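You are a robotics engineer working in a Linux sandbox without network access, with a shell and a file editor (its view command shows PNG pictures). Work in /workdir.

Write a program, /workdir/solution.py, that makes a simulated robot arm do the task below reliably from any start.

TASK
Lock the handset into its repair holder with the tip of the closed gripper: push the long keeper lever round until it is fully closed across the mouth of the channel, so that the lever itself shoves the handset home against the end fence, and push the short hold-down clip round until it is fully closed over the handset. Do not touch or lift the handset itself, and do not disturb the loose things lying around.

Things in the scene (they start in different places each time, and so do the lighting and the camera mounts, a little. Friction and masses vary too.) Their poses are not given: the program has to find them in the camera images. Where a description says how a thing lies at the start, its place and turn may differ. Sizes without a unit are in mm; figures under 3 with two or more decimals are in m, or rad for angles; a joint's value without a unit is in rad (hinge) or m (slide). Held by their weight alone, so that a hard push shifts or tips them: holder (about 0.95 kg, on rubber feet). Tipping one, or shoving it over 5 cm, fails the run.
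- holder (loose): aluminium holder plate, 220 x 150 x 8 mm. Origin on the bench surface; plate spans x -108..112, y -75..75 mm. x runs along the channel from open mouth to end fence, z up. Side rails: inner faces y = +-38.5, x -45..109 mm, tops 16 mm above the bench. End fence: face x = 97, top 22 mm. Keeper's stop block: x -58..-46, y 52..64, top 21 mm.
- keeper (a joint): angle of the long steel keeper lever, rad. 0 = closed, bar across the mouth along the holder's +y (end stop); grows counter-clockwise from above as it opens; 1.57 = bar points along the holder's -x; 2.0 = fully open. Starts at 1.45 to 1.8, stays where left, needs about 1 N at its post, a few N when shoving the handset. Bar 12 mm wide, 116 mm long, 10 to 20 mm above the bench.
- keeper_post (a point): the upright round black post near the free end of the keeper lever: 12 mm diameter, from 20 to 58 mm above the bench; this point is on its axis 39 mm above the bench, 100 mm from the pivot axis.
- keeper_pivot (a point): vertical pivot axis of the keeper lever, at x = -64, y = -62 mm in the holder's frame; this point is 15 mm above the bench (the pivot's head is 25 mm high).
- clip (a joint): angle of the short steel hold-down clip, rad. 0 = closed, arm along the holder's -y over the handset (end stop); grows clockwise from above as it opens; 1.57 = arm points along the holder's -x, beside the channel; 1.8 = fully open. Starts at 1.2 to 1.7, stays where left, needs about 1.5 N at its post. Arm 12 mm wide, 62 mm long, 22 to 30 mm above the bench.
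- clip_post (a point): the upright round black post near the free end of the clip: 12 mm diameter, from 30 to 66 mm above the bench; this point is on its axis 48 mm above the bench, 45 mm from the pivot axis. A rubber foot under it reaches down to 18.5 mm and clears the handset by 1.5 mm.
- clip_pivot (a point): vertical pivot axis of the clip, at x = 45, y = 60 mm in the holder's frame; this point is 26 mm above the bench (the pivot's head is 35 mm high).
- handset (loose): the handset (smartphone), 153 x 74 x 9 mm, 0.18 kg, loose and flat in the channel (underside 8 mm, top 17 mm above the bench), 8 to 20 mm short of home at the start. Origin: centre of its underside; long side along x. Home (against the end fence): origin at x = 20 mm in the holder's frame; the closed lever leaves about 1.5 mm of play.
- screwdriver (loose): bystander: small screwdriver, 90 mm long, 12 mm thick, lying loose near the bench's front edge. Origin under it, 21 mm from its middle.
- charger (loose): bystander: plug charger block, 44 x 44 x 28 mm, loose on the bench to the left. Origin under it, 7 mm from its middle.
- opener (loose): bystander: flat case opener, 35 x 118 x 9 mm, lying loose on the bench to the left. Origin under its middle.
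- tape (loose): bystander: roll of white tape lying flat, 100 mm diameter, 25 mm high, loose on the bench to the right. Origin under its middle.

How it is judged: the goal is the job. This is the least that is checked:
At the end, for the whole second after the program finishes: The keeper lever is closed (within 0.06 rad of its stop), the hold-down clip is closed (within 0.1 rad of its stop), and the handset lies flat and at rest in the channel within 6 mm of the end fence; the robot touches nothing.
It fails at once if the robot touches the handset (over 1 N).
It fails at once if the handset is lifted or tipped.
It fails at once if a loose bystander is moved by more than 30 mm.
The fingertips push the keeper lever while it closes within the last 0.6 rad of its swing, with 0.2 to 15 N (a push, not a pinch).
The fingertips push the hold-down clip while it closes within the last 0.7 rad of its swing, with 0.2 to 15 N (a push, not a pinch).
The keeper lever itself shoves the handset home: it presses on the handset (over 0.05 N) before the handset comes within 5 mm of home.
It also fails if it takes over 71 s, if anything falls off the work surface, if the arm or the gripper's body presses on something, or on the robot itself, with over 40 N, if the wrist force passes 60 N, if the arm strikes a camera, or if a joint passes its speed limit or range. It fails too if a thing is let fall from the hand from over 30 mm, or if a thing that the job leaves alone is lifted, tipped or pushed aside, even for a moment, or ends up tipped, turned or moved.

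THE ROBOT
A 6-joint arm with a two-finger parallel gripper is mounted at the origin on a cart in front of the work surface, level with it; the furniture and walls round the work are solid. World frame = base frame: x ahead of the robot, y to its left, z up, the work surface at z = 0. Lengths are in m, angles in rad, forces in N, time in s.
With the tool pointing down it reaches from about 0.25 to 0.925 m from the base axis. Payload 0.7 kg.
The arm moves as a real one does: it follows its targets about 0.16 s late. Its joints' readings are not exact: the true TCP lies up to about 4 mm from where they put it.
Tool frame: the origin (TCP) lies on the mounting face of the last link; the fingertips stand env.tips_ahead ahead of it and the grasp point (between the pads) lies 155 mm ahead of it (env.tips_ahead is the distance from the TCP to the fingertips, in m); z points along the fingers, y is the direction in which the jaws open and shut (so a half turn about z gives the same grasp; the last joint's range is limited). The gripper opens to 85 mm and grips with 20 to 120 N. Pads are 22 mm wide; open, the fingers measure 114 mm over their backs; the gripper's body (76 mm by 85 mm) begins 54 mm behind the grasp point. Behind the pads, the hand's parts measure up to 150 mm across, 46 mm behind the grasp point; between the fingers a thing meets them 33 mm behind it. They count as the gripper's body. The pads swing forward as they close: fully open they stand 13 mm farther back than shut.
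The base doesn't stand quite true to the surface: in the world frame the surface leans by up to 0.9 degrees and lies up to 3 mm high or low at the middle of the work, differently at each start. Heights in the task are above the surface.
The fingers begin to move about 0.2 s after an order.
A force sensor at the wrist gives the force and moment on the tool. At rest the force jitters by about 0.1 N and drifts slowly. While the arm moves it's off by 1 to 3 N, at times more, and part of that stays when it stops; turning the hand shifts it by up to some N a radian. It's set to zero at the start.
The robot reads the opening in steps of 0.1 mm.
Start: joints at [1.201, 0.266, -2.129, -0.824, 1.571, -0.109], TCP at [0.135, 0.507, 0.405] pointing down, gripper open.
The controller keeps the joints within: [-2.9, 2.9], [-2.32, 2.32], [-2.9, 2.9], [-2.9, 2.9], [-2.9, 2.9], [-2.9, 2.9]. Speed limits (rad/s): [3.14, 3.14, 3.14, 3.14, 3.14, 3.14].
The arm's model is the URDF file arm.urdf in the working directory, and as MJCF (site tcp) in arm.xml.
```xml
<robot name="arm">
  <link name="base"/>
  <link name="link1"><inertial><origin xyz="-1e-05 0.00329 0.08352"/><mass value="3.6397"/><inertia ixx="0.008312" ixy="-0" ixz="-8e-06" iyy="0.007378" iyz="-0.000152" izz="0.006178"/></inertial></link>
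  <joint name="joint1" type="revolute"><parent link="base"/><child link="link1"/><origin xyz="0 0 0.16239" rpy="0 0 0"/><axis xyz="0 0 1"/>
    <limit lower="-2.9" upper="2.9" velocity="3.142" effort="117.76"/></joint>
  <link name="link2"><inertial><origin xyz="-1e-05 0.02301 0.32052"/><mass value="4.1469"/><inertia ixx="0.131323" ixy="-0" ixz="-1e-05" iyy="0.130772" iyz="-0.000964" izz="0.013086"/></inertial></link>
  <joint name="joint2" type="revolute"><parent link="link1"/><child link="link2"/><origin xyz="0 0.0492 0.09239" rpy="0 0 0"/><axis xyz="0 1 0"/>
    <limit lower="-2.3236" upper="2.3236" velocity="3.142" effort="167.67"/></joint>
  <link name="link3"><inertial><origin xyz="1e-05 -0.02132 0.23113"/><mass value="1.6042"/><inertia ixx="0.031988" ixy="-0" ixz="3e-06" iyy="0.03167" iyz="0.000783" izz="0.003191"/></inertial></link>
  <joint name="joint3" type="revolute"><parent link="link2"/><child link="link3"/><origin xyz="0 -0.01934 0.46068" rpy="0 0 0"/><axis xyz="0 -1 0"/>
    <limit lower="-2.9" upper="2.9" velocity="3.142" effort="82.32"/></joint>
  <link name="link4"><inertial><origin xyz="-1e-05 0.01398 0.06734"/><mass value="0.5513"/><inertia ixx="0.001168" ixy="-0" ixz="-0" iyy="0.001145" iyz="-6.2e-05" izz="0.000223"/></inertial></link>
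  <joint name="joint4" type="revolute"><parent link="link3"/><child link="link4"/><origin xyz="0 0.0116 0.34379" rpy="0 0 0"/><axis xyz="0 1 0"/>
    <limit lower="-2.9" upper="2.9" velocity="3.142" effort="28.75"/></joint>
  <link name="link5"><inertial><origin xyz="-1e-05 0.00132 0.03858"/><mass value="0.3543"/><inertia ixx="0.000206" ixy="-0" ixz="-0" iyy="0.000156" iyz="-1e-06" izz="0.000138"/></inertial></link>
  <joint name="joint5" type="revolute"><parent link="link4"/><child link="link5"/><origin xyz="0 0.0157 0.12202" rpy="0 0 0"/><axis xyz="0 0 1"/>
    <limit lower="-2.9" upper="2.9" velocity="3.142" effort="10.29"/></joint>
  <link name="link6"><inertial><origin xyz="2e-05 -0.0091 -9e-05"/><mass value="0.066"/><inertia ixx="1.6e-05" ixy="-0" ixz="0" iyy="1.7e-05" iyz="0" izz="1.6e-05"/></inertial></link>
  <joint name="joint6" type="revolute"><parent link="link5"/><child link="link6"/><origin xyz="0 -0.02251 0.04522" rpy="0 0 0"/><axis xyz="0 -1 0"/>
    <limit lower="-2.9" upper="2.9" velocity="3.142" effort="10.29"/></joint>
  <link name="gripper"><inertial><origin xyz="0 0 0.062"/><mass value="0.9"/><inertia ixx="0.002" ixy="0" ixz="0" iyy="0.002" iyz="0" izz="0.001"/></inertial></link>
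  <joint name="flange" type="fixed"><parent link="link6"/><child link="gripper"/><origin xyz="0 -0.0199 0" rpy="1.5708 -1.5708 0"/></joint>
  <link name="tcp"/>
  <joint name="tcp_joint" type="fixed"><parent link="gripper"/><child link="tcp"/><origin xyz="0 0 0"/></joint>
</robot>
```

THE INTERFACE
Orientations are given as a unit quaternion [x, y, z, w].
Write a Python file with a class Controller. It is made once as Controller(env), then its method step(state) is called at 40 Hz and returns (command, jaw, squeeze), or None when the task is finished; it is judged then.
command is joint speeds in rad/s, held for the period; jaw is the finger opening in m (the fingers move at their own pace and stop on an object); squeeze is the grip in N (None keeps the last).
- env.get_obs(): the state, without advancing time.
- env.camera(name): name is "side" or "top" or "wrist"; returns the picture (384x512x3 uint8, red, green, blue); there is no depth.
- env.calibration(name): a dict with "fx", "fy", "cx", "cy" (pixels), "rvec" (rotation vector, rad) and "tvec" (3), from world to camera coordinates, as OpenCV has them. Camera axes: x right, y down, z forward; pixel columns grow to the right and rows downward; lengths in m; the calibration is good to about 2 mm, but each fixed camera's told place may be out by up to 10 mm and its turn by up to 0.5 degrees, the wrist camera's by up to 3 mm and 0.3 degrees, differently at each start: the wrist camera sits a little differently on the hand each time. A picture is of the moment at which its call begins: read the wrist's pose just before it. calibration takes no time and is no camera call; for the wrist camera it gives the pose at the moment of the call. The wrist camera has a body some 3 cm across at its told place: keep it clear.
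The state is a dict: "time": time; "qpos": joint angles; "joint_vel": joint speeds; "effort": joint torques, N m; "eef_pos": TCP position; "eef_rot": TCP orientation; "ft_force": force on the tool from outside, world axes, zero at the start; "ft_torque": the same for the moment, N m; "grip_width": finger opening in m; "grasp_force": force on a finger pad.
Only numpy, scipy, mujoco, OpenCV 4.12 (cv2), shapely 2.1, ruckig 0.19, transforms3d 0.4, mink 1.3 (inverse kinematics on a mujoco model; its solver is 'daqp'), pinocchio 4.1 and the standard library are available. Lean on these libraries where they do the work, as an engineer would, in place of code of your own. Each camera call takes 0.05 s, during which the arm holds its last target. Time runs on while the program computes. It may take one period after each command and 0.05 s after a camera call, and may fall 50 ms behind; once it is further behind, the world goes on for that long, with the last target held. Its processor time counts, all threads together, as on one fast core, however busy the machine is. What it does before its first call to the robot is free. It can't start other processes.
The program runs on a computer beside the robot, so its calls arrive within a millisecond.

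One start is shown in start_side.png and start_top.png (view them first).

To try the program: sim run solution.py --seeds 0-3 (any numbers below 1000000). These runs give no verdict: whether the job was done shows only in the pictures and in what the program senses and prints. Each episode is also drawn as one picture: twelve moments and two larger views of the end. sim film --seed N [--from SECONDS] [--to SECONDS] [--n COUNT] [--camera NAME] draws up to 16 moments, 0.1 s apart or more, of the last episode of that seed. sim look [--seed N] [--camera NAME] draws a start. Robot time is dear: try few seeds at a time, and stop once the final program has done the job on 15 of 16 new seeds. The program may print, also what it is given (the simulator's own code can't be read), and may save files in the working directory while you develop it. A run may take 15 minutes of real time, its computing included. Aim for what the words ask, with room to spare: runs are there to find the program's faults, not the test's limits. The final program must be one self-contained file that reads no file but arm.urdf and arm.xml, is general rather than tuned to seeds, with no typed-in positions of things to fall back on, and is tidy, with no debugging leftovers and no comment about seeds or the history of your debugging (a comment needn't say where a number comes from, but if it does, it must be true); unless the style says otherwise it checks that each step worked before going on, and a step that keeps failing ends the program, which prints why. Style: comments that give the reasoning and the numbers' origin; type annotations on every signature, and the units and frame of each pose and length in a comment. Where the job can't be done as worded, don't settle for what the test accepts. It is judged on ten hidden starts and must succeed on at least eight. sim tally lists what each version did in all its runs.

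View /workdir/start_side.png

View /workdir/start_top.png

```bash
cd /workdir; ls -la; cat arm.xml; sim --help; nproc
```

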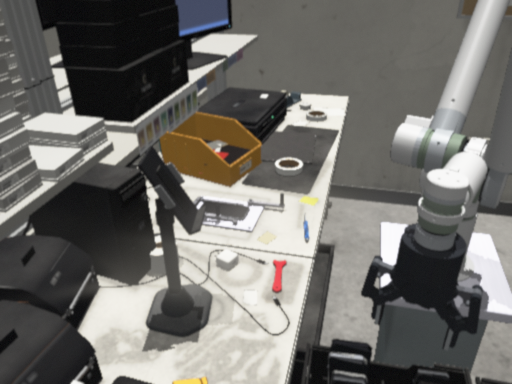

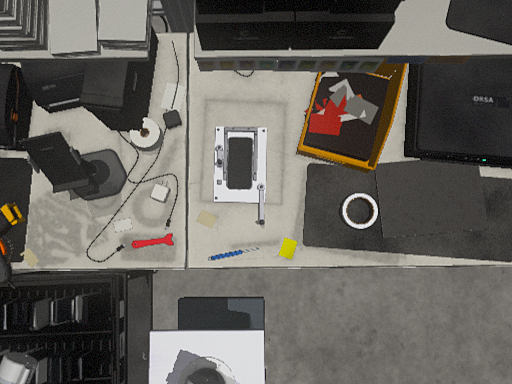

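```text
total 640
drwxr-xr-x  3 agent agent   4096 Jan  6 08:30 .
drwxr-xr-x 23 root  root    4096 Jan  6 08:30 ..
-rw-r--r--  1 agent agent   3024 Jan  1  1970 arm.urdf
-rw-r--r--  1 agent agent   2065 Jan  1  1970 arm.xml
drwxr-xr-x  2 agent agent   4096 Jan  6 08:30 pics
-rw-r--r--  1 agent agent 270701 Jan  1  1970 start_side.png
-rw-r--r--  1 agent agent 359223 Jan  1  1970 start_top.png
<mujoco model="arm">
  <compiler angle="radian" eulerseq="XYZ"/>
  <worldbody>
    <body name="link1" pos="0 0 0.16239" euler="0 0 0">
      <joint name="joint1" axis="0 0 1" range="-2.9 2.9" armature="2.61"/>
      <inertial pos="-1e-05 0.00329 0.08352" mass="3.6397" fullinertia="0.008312 0.007378 0.006178 -0 -8e-06 -0.000152"/>
      <body name="link2" pos="0 0.0492 0.09239" euler="0 0 0">
        <joint name="joint2" axis="0 1 0" range="-2.3236 2.3236" armature="4.22"/>
        <inertial pos="-1e-05 0.02301 0.32052" mass="4.1469" fullinertia="0.131323 0.130772 0.013086 -0 -1e-05 -0.000964"/>
        <body name="link3" pos="0 -0.01934 0.46068" euler="0 0 0">
          <joint name="joint3" axis="0 -1 0" range="-2.9 2.9" armature="0.944"/>
          <inertial pos="1e-05 -0.02132 0.23113" mass="1.6042" fullinertia="0.031988 0.03167 0.003191 -0 3e-06 0.000783"/>
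          <body name="link4" pos="0 0.0116 0.34379" euler="0 0 0">
            <joint name="joint4" axis="0 1 0" range="-2.9 2.9" armature="0.153"/>
            <inertial pos="-1e-05 0.01398 0.06734" mass="0.5513" fullinertia="0.001168 0.001145 0.000223 -0 -0 -6.2e-05"/>
            <body name="link5" pos="0 0.0157 0.12202" euler="0 0 0">
              <joint name="joint5" axis="0 0 1" range="-2.9 2.9" armature="0.0351"/>
              <inertial pos="-1e-05 0.00132 0.03858" mass="0.3543" fullinertia="0.000206 0.000156 0.000138 -0 -0 -1e-06"/>
              <body name="link6" pos="0 -0.02251 0.04522" euler="0 0 0">
                <joint name="joint6" axis="0 -1 0" range="-2.9 2.9" armature="0.0277"/>
                <inertial pos="2e-05 -0.0091 -9e-05" mass="0.066" fullinertia="1.6e-05 1.7e-05 1.6e-05 -0 0 0"/>
                <body name="gripper" pos="0 -0.0199 0" euler="1.5708 -1.5708 0">
                  <inertial pos="0 0 0.062" mass="0.9" diaginertia="0.002 0.002 0.001"/>
                  <site name="tcp" pos="0 0 0"/>
                </body>
              </body>
            </body>
          </body>
        </body>
      </body>
    </body>
  </worldbody>
</mujoco>usage: sim [-h] {run,look,film,tally} ...

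positional arguments:
  {run,look,film,tally}

options:
  -h, --help            show this help message and exit
4
```

```bash
cd /workdir; sim run --help; sim look --help; sim film --help; sim look --seed 1; sim look --seed 2 --camera top; sim look --seed 2 --camera wrist; ls pics
```

```bash
cd /workdir; cat > probe.py <<'E'
import numpy as np, cv2
class Controller:
    def __init__(s, env):
        s.env=env
    def step(s, st):
        e=s.env
        print(st, e.tips_ahead)
        for n in ['top','side','wrist']:
            print(n, e.calibration(n))
        return None
E
sim run probe.py --seeds 0
```

```text
usage: sim run [-h] [--seeds SEEDS] [--film] program

positional arguments:
  program

options:
  -h, --help     show this help message and exit
  --seeds SEEDS
  --film
usage: sim look [-h] [--seed SEED] [--camera CAMERA]

options:
  -h, --help       show this help message and exit
  --seed SEED
  --camera CAMERA
usage: sim film [-h] [--seed SEED] [--from START] [--to STOP] [--n N]
                [--camera CAMERA]

options:
  -h, --help       show this help message and exit
  --seed SEED
  --from START
  --to STOP
  --n N
  --camera CAMERA
picture: /workdir/pics/look_1.png
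picture: /workdir/pics/look_2.png
picture: /workdir/pics/look_3.png
look_1.png
look_2.png
look_3.png
```

```text
seed 0: ran (1.3 s)
  peaks (forces smoothed over 0.04 s; joint_speed as a share of its limit): {'wrist_N': 0.02, 'joint_speed': 0.0}
  printed:
    {'time': 0.0, 'qpos': array([ 1.20088467,  0.2662003 , -2.12903301, -0.82312983,  1.57080309,
           -0.10914224]), 'joint_vel': array([ 0.00106007, -0.00032328, -0.00267089, -0.00021604, -0.00150166,
            0.0001186 ]), 'effort': array([-7.96343964e-03, -2.16194326e+01,  1.13029373e+01, -2.53576920e+00,
           -1.10346198e-02,  9.58978134e-03]), 'eef_pos': array([0.13535316, 0.50716816, 0.4042063 ]), 'eef_rot': array([ 7.93039563e-01,  6.09169783e-01, -5.60347939e-04,  3.36423072e-04]), 'ft_force': array([0., 0., 0.]), 'ft_torque': array([-6.13475600e-05, -8.63179768e-04,  5.22146419e-04]), 'grasp_force': 0.0, 'grip_width': 0.085428} 0.1734
    top {'fx': 486.5519927125169, 'fy': 486.5519927125169, 'cx': 250.28443201129065, 'cy': 186.0677271098142, 'rvec': array([ 2.16162489, -2.16282638,  0.11048203]), 'tvec': array([-0.10768464,  0.55071148,  1.3205525 ])}
    side {'fx': 434.7677228549185, 'fy': 434.7677228549185, 'cx': 256.53322615210897, 'cy': 192.06812026296336, 'rvec': array([ 0.34266341, -2.57945287,  1.48545882]), 'tvec': array([0.47046469, 0.18088004, 1.12280836])}
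    wrist {'fx': 328.16532348205703, 'fy': 328.16532348205703, 'cx': 254.65338007321859, 'cy': 195.99456582023623, 'rvec': array([-2.8501392 ,  0.37559648,  0.05281275]), 'tvec': array([-0.00694744,  0.47120668,  0.5162856 ])}
1 run
```

View /workdir/pics/look_1.png

View /workdir/pics/look_2.png

View /workdir/pics/look_3.png

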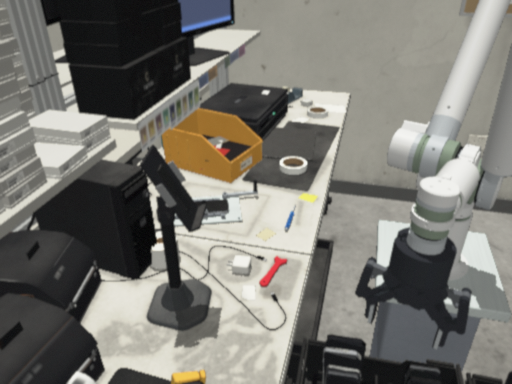

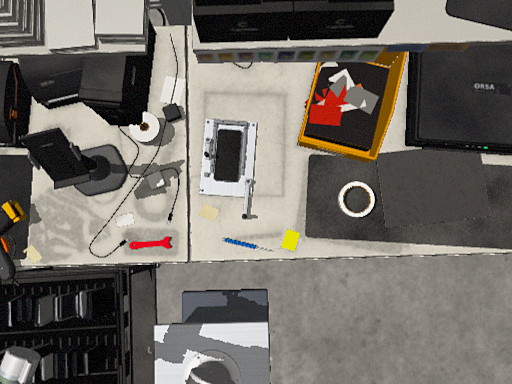

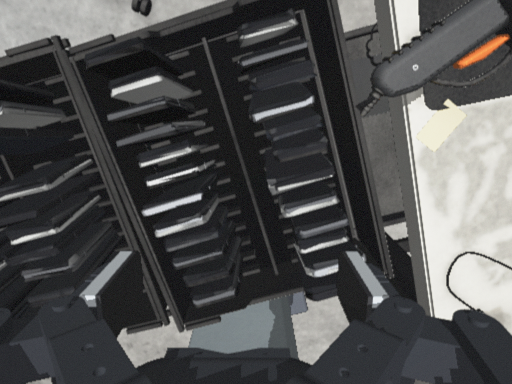

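```bash
cd /workdir; cat > g.py <<'E'
import numpy as np, cv2
from scipy.spatial.transform import Rotation as R
np.set_printoptions(precision=4,suppress=True)
def cam(r,t):
    M=R.from_rotvec(r).as_matrix(); return M.T,-M.T@np.array(t)
Rt,pt=cam([ 2.16162489, -2.16282638,  0.11048203],[-0.10768464,  0.55071148,  1.3205525 ]);print(Rt,pt)
Rs,ps=cam([ 0.34266341, -2.57945287,  1.48545882],[0.47046469, 0.18088004, 1.12280836]);print(Rs,ps)
Rw,pw=cam([-2.8501392 ,  0.37559648,  0.05281275],[-0.00694744,  0.47120668,  0.5162856 ])
Re=R.from_quat([ 7.93039563e-01,  6.09169783e-01, -5.60347939e-04,  3.36423072e-04]).as_matrix();pe=np.array([0.13535316, 0.50716816, 0.4042063 ])
print(Re);print(Re.T@Rw,Re.T@(pw-pe))
for u,v,z in [(241,165,0),(241,268,0),(241,70,0),(241,58,0.25),(300,150,.1),(90,190,.35),(190,20,.4)]:
    d=Rt@np.array([(u-250.3)/486.5,(v-186)/486.5,1]);print(u,v,pt+d*(z-pt[2])/d[2])
im=cv2.imread('start_top.png');cv2.imwrite('pics/z.png',cv2.resize(im[100:250,170:320],None,fx=6,fy=6,interpolation=cv2.INTER_CUBIC))
E
python3 g.py
```

View /workdir/pics/z.png

```text
[[-0.0002 -0.9941  0.1086]
 [-1.      0.0009  0.0067]
 [-0.0068 -0.1086 -0.9941]] [ 0.404  -0.1171  1.3718]
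[[-0.9634 -0.1241  0.2375]
 [-0.2677  0.485  -0.8325]
 [-0.0119 -0.8657 -0.5005]] [0.2091 0.973  0.7241]
[[ 0.2578  0.9662 -0.0005]
 [ 0.9662 -0.2578 -0.0012]
 [-0.0013 -0.0001 -1.    ]]
[[-0.0015 -0.9644 -0.2643]
 [ 1.     -0.0011 -0.0016]
 [ 0.0012 -0.2644  0.9644]] [0.0665 0.0083 0.0315]
241 165 [ 0.6141 -0.0813  0.    ]
241 268 [ 0.3241 -0.0818  0.    ]
241 70 [ 0.8938 -0.0808  0.    ]
241 58 [ 0.8342 -0.0873  0.25  ]
300 150 [ 0.6388 -0.2402  0.1   ]
90 190 [0.5074 0.229  0.35  ]
190 20 [0.8592 0.0154 0.4   ]
```

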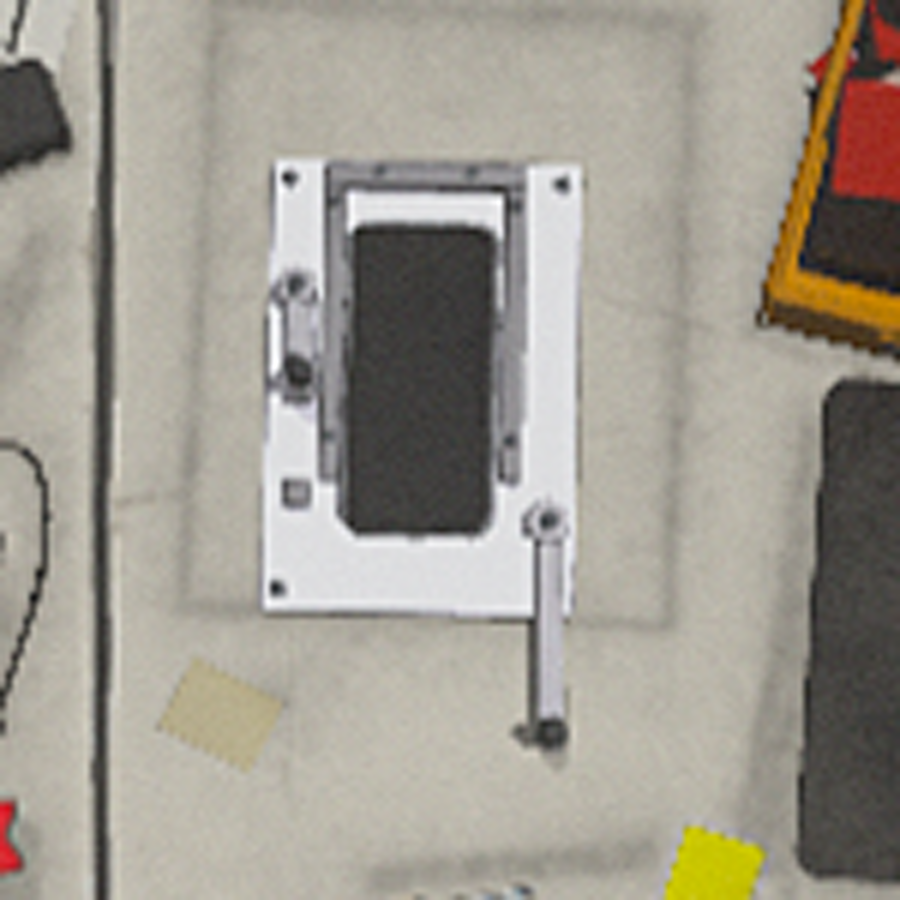

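```bash
cd /workdir; mkdir -p data; for s in $(seq 10 33); do p=$(sim look --seed $s --camera top | sed 's/picture: //'); mv $p data/top_$s.png; done
cat >> g.py <<'E'
def tri(a,b):
    A=np.zeros((3,3));B=np.zeros(3)
    for Rm,p,f,c,uv in [(Rt,pt,486.5,(250.3,186),a),(Rs,ps,434.8,(256.5,192),b)]:
        d=Rm@np.array([(uv[0]-c[0])/f,(uv[1]-c[1])/f,1]);d/=np.linalg.norm(d);P=np.eye(3)-np.outer(d,d);A+=P;B+=P@p
    return np.linalg.solve(A,B)
print(tri((22,140),(137,160)),tri((88,182),(203,215)),tri((100,172),(180,305)))
ims=[cv2.resize(cv2.imread(f'data/top_{s}.png')[80:260,160:320],None,fx=1.6,fy=1.6) for s in range(10,34)]
cv2.imwrite('pics/z.png',np.vstack([np.hstack(ims[i*6:i*6+6]) for i in range(4)]))
E
python3 g.py | tail -1
```

View /workdir/pics/z.png

```text
[0.6057 0.359  0.3894] [0.5323 0.2725 0.231 ] [0.5882 0.3173 0.0043]
```

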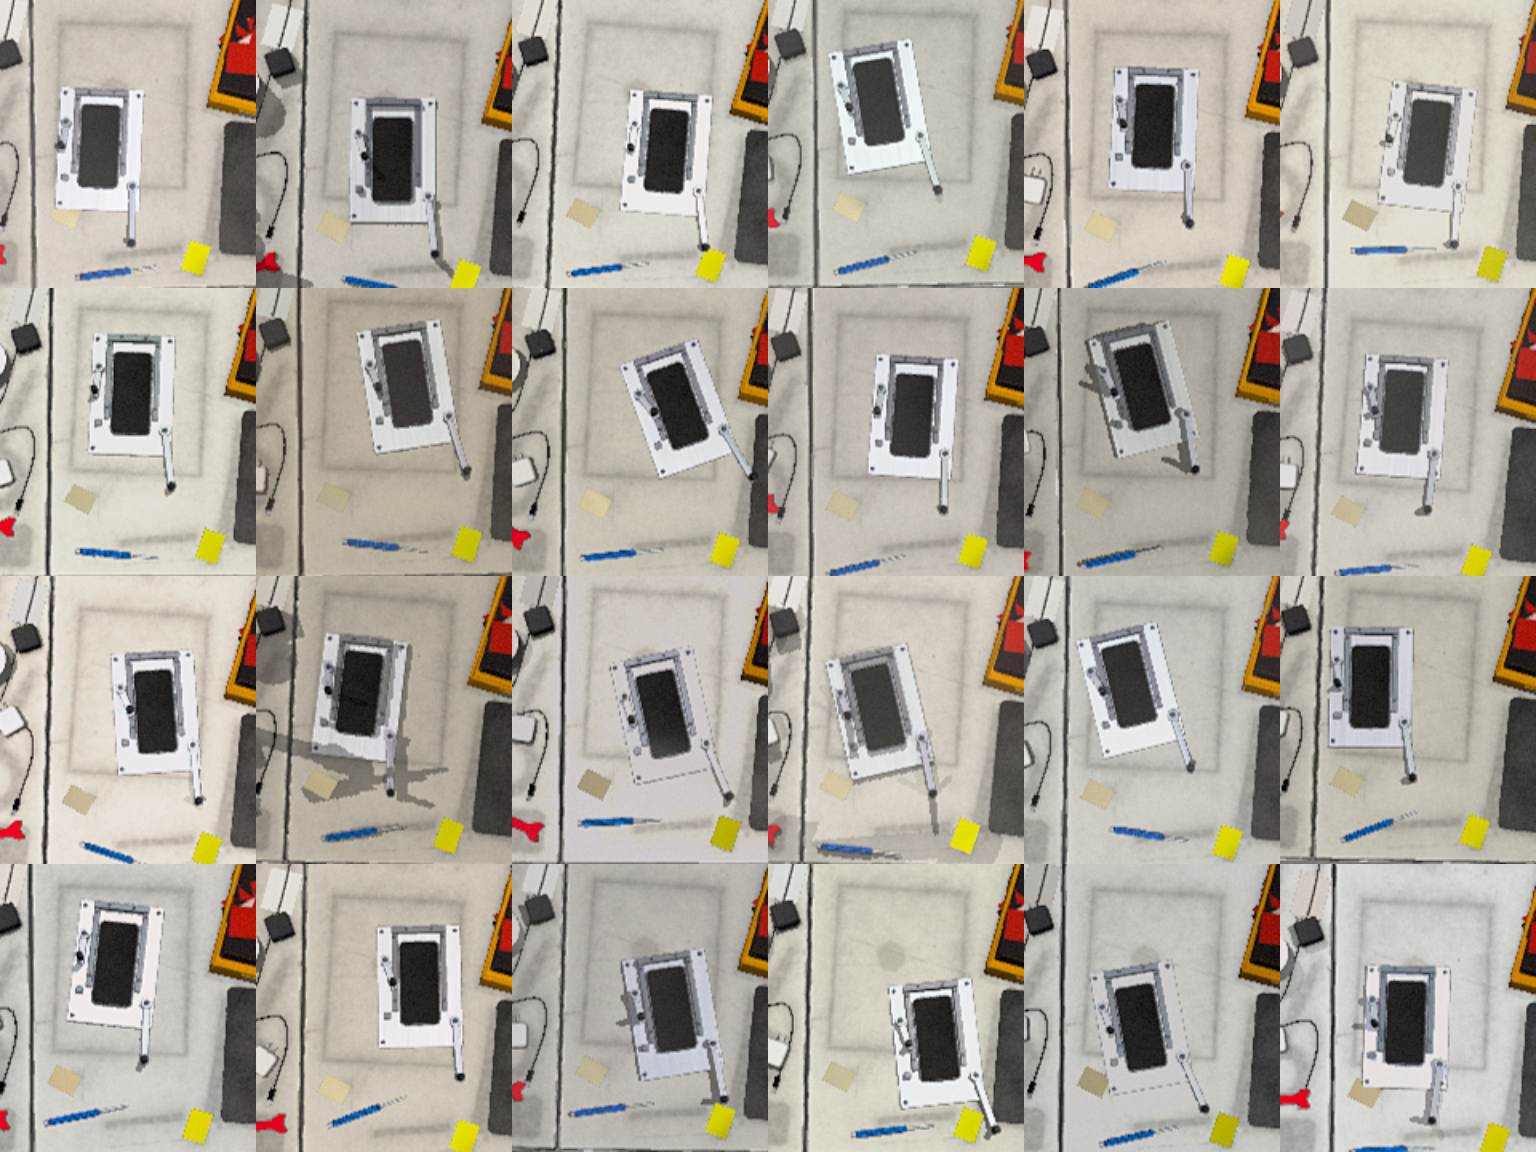

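```bash
cd /workdir; cat > probe.py <<'E'
import numpy as np, cv2, mujoco, mink, pickle, time
from ruckig import Ruckig, InputParameter, Trajectory
from scipy.spatial.transform import Rotation as R
DT=0.025
def down(yaw):
    c,s=np.cos(yaw),np.sin(yaw); return np.array([[c,s,0],[s,-c,0],[0,0,-1.]])
def coarse(im,cal):
    g=cv2.cvtColor(im,cv2.COLOR_RGB2GRAY); M=R.from_rotvec(cal['rvec']).as_matrix(); p=-M.T@cal['tvec']; best=None
    for th in range(40,140,10):
        m=cv2.morphologyEx((g<th).astype(np.uint8),cv2.MORPH_OPEN,np.ones((7,7),np.uint8))
        for c in cv2.findContours(m,cv2.RETR_LIST,cv2.CHAIN_APPROX_NONE)[0]:
            c=c[:,0].astype(float)
            if len(c)<80: continue
            d=np.c_[(c[:,0]-cal['cx'])/cal['fx'],(c[:,1]-cal['cy'])/cal['fy'],np.ones(len(c))]@M
            w=((p+d*((0.017-p[2])/d[:,2:]))[:,:2]*1000).astype(np.float32)
            ce,(a,b),an=cv2.minAreaRect(w)
            if a<b: a,b,an=b,a,an+90
            e=abs(a-151)+abs(b-72)+100*(1-cv2.contourArea(w)/(a*b+1))
            if best is None or e<best[0]: best=(e,np.array(ce)/1000,(np.radians(an)+np.pi/2)%np.pi-np.pi/2)
    return best
class Controller:
    def __init__(s, env):
        s.m=mujoco.MjModel.from_xml_path('arm.xml'); s.c=mink.Configuration(s.m); s.t=mink.FrameTask('tcp','site',1.,1.)
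        s.env=env; s.g=s.run(); s.jaw=0.085; s.q=None
    def ik(s,p,yaw,q):
        s.c.update(q); s.t.set_target(mink.SE3.from_rotation_and_translation(mink.SO3.from_matrix(down(yaw)),np.array(p)))
        for i in range(30):
            if np.linalg.norm(s.t.compute_error(s.c))<1e-5: break
            s.c.integrate_inplace(mink.solve_ik(s.c,[s.t],1.,'daqp',1e-6),1.)
        return s.c.q.copy()
    def go(s,p,yaw):
        q=s.ik(p,yaw,s.q); i=InputParameter(6); i.current_position=s.q; i.target_position=q; i.max_velocity=[1.]*6; i.max_acceleration=[2.]*6; i.max_jerk=[10.]*6
        tr=Trajectory(6); Ruckig(6).calculate(i,tr)
        for t in np.arange(DT,tr.duration+DT,DT): yield np.array(tr.at_time(min(t,tr.duration))[0])
        for k in range(24): yield s.q
        print(round(s.st['time'],2),np.round(s.st['eef_pos']-p,4),np.round(s.st['qpos']-s.q,4),np.round(s.st['ft_force'],2))
    def snap(s,n):
        st=s.env.get_obs(); c=s.env.calibration(n); im=s.env.camera(n); s.rec.append((n,st,c,im)); return im,c
    def run(s):
        s.rec=[]
        e,c,yaw=coarse(*s.snap('top')); print(e,c,yaw)
        Rz=R.from_euler('z',yaw).as_matrix()
        P=lambda x,y,z: np.r_[c,0]+Rz@np.array([x,y,z])
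        yield from s.go([0.2,0.33,0.45],1.0)
        yield from s.go([0.42,-0.05,0.42],0)
        yield from s.go(P(-0.03,0,0.33),yaw-1.57); s.snap('wrist')
        yield from s.go(P(-0.06,0,0.36),yaw); s.snap('wrist')
        yield from s.go(P(-0.03,0,0.33),yaw+1.57); s.snap('wrist')
        s.jaw=0
        yield from s.go(P(-0.03,-0.05,0.30),yaw+1.57); s.snap('wrist')
        yield from s.go(P(-0.09,0,0.30),yaw); s.snap('wrist'); s.snap('side')
        yield from s.go(P(-0.03,0.05,0.30),yaw-1.57); s.snap('wrist')
        pickle.dump(s.rec,open(f'data/rec_{c[0]:.3f}_{c[1]:.3f}.pkl','wb'))
    def step(s, st):
        s.st=st
        if s.q is None: s.q=st['qpos'].copy()
        q=next(s.g,None)
        if q is None: return None
        v=(q-s.q)/DT; s.q=q
        return v,s.jaw,40
E
sim run probe.py --seeds 23; sim run probe.py --seeds 24; ls data/*.pkl pics
python3 -c "
import pickle,glob,cv2,numpy as np
for i,f in enumerate(sorted(glob.glob('data/rec*.pkl'))):
    w=[r[3][...,::-1] for r in pickle.load(open(f,'rb')) if r[0]=='wrist']
    cv2.imwrite(f'pics/w{i}.png',np.vstack([np.hstack(w[:3]),np.hstack(w[3:])]))"
```

View /workdir/pics/w0.png

View /workdir/pics/w1.png

```text
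seed 23: ran (21.82 s)
  peaks (forces smoothed over 0.04 s; joint_speed as a share of its limit): {'wrist_N': 1.07, 'joint_speed': 0.32}
  printed:
    12.299807030643983 [ 0.62538074 -0.07095777] -0.10179986530049678
    1.75 [-0.      0.0001  0.0004] [ 0.0003 -0.0004  0.0006 -0.0004  0.      0.    ] [-0.08  0.45  0.15]
    4.2 [-0.      0.0002  0.0004] [ 0.0004 -0.0006  0.0002 -0.0003  0.     -0.0001] [-0.13 -0.2   0.22]
    7.22 [ 0.0001 -0.      0.0007] [-0.     -0.0008  0.0005 -0.0004  0.     -0.    ] [-1.16 -0.33 -0.38]
    10.18 [ 0.0002 -0.      0.0005] [ 0.     -0.0004  0.0006 -0.0004 -0.     -0.    ] [ 0.18 -0.25 -0.13]
    13.1 [ 0.     -0.      0.0005] [-0.0001 -0.0006  0.0003 -0.0002  0.     -0.    ] [-0.42  0.68 -0.36]
    14.4 [0.0002 0.0001 0.0006] [ 0.0003 -0.0005  0.0006 -0.0004  0.     -0.    ] [-0.46  0.12 -0.21]
    17.4 [ 0.0002 -0.0001  0.0004] [-0.0001 -0.0004  0.0005 -0.0004  0.     -0.0001] [-0.33 -0.51  0.06]
    20.48 [ 0.0001 -0.      0.0006] [-0.     -0.0006  0.0003 -0.0005  0.      0.    ] [-1.41 -0.19 -0.14]
seed 23 drawn, picture: /workdir/pics/film_2_23.png
1 run
seed 24: ran (21.4 s)
  peaks (forces smoothed over 0.04 s; joint_speed as a share of its limit): {'wrist_N': 1.07, 'joint_speed': 0.32}
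  printed:
    9.809425447552414 [ 0.57465247 -0.10688256] 0.22339169467694697
    1.75 [-0.      0.0001  0.0005] [ 0.0003 -0.0004  0.0006 -0.0004 -0.      0.    ] [-0.7   0.1  -0.05]
    4.2 [-0.      0.0002  0.0004] [ 0.0005 -0.0007  0.0003 -0.0003  0.     -0.    ] [-0.5  -0.06 -0.06]
    6.8 [ 0.0001 -0.      0.0007] [ 0.0001 -0.0009  0.0004 -0.0004  0.     -0.    ] [-0.19  0.05 -0.04]
    9.75 [ 0.0002 -0.0001  0.0005] [-0.     -0.0004  0.0007 -0.0005  0.      0.0001] [-0.3   0.36 -0.01]
    12.65 [ 0.0001 -0.      0.0005] [-0.     -0.0006  0.0003 -0.0002 -0.     -0.    ] [-0.37 -0.16  0.16]
    13.97 [0.0002 0.0001 0.0006] [ 0.0002 -0.0006  0.0005 -0.0004  0.     -0.    ] [-0.57 -0.12 -0.36]
    16.93 [ 0.0002 -0.0001  0.0004] [ 0.     -0.0004  0.0006 -0.0004 -0.      0.    ] [-0.28  0.09 -0.03]
    20.05 [ 0.0001 -0.      0.0005] [-0.     -0.0006  0.0003 -0.0005  0.      0.    ] [ 0.14 -0.25 -0.09]
seed 24 drawn, picture: /workdir/pics/film_3_24.png
1 run
data/rec_0.575_-0.107.pkl
data/rec_0.625_-0.071.pkl

pics:
film_2_23.png
film_3_24.png
look_1.png
look_2.png
look_3.png
z.png
```

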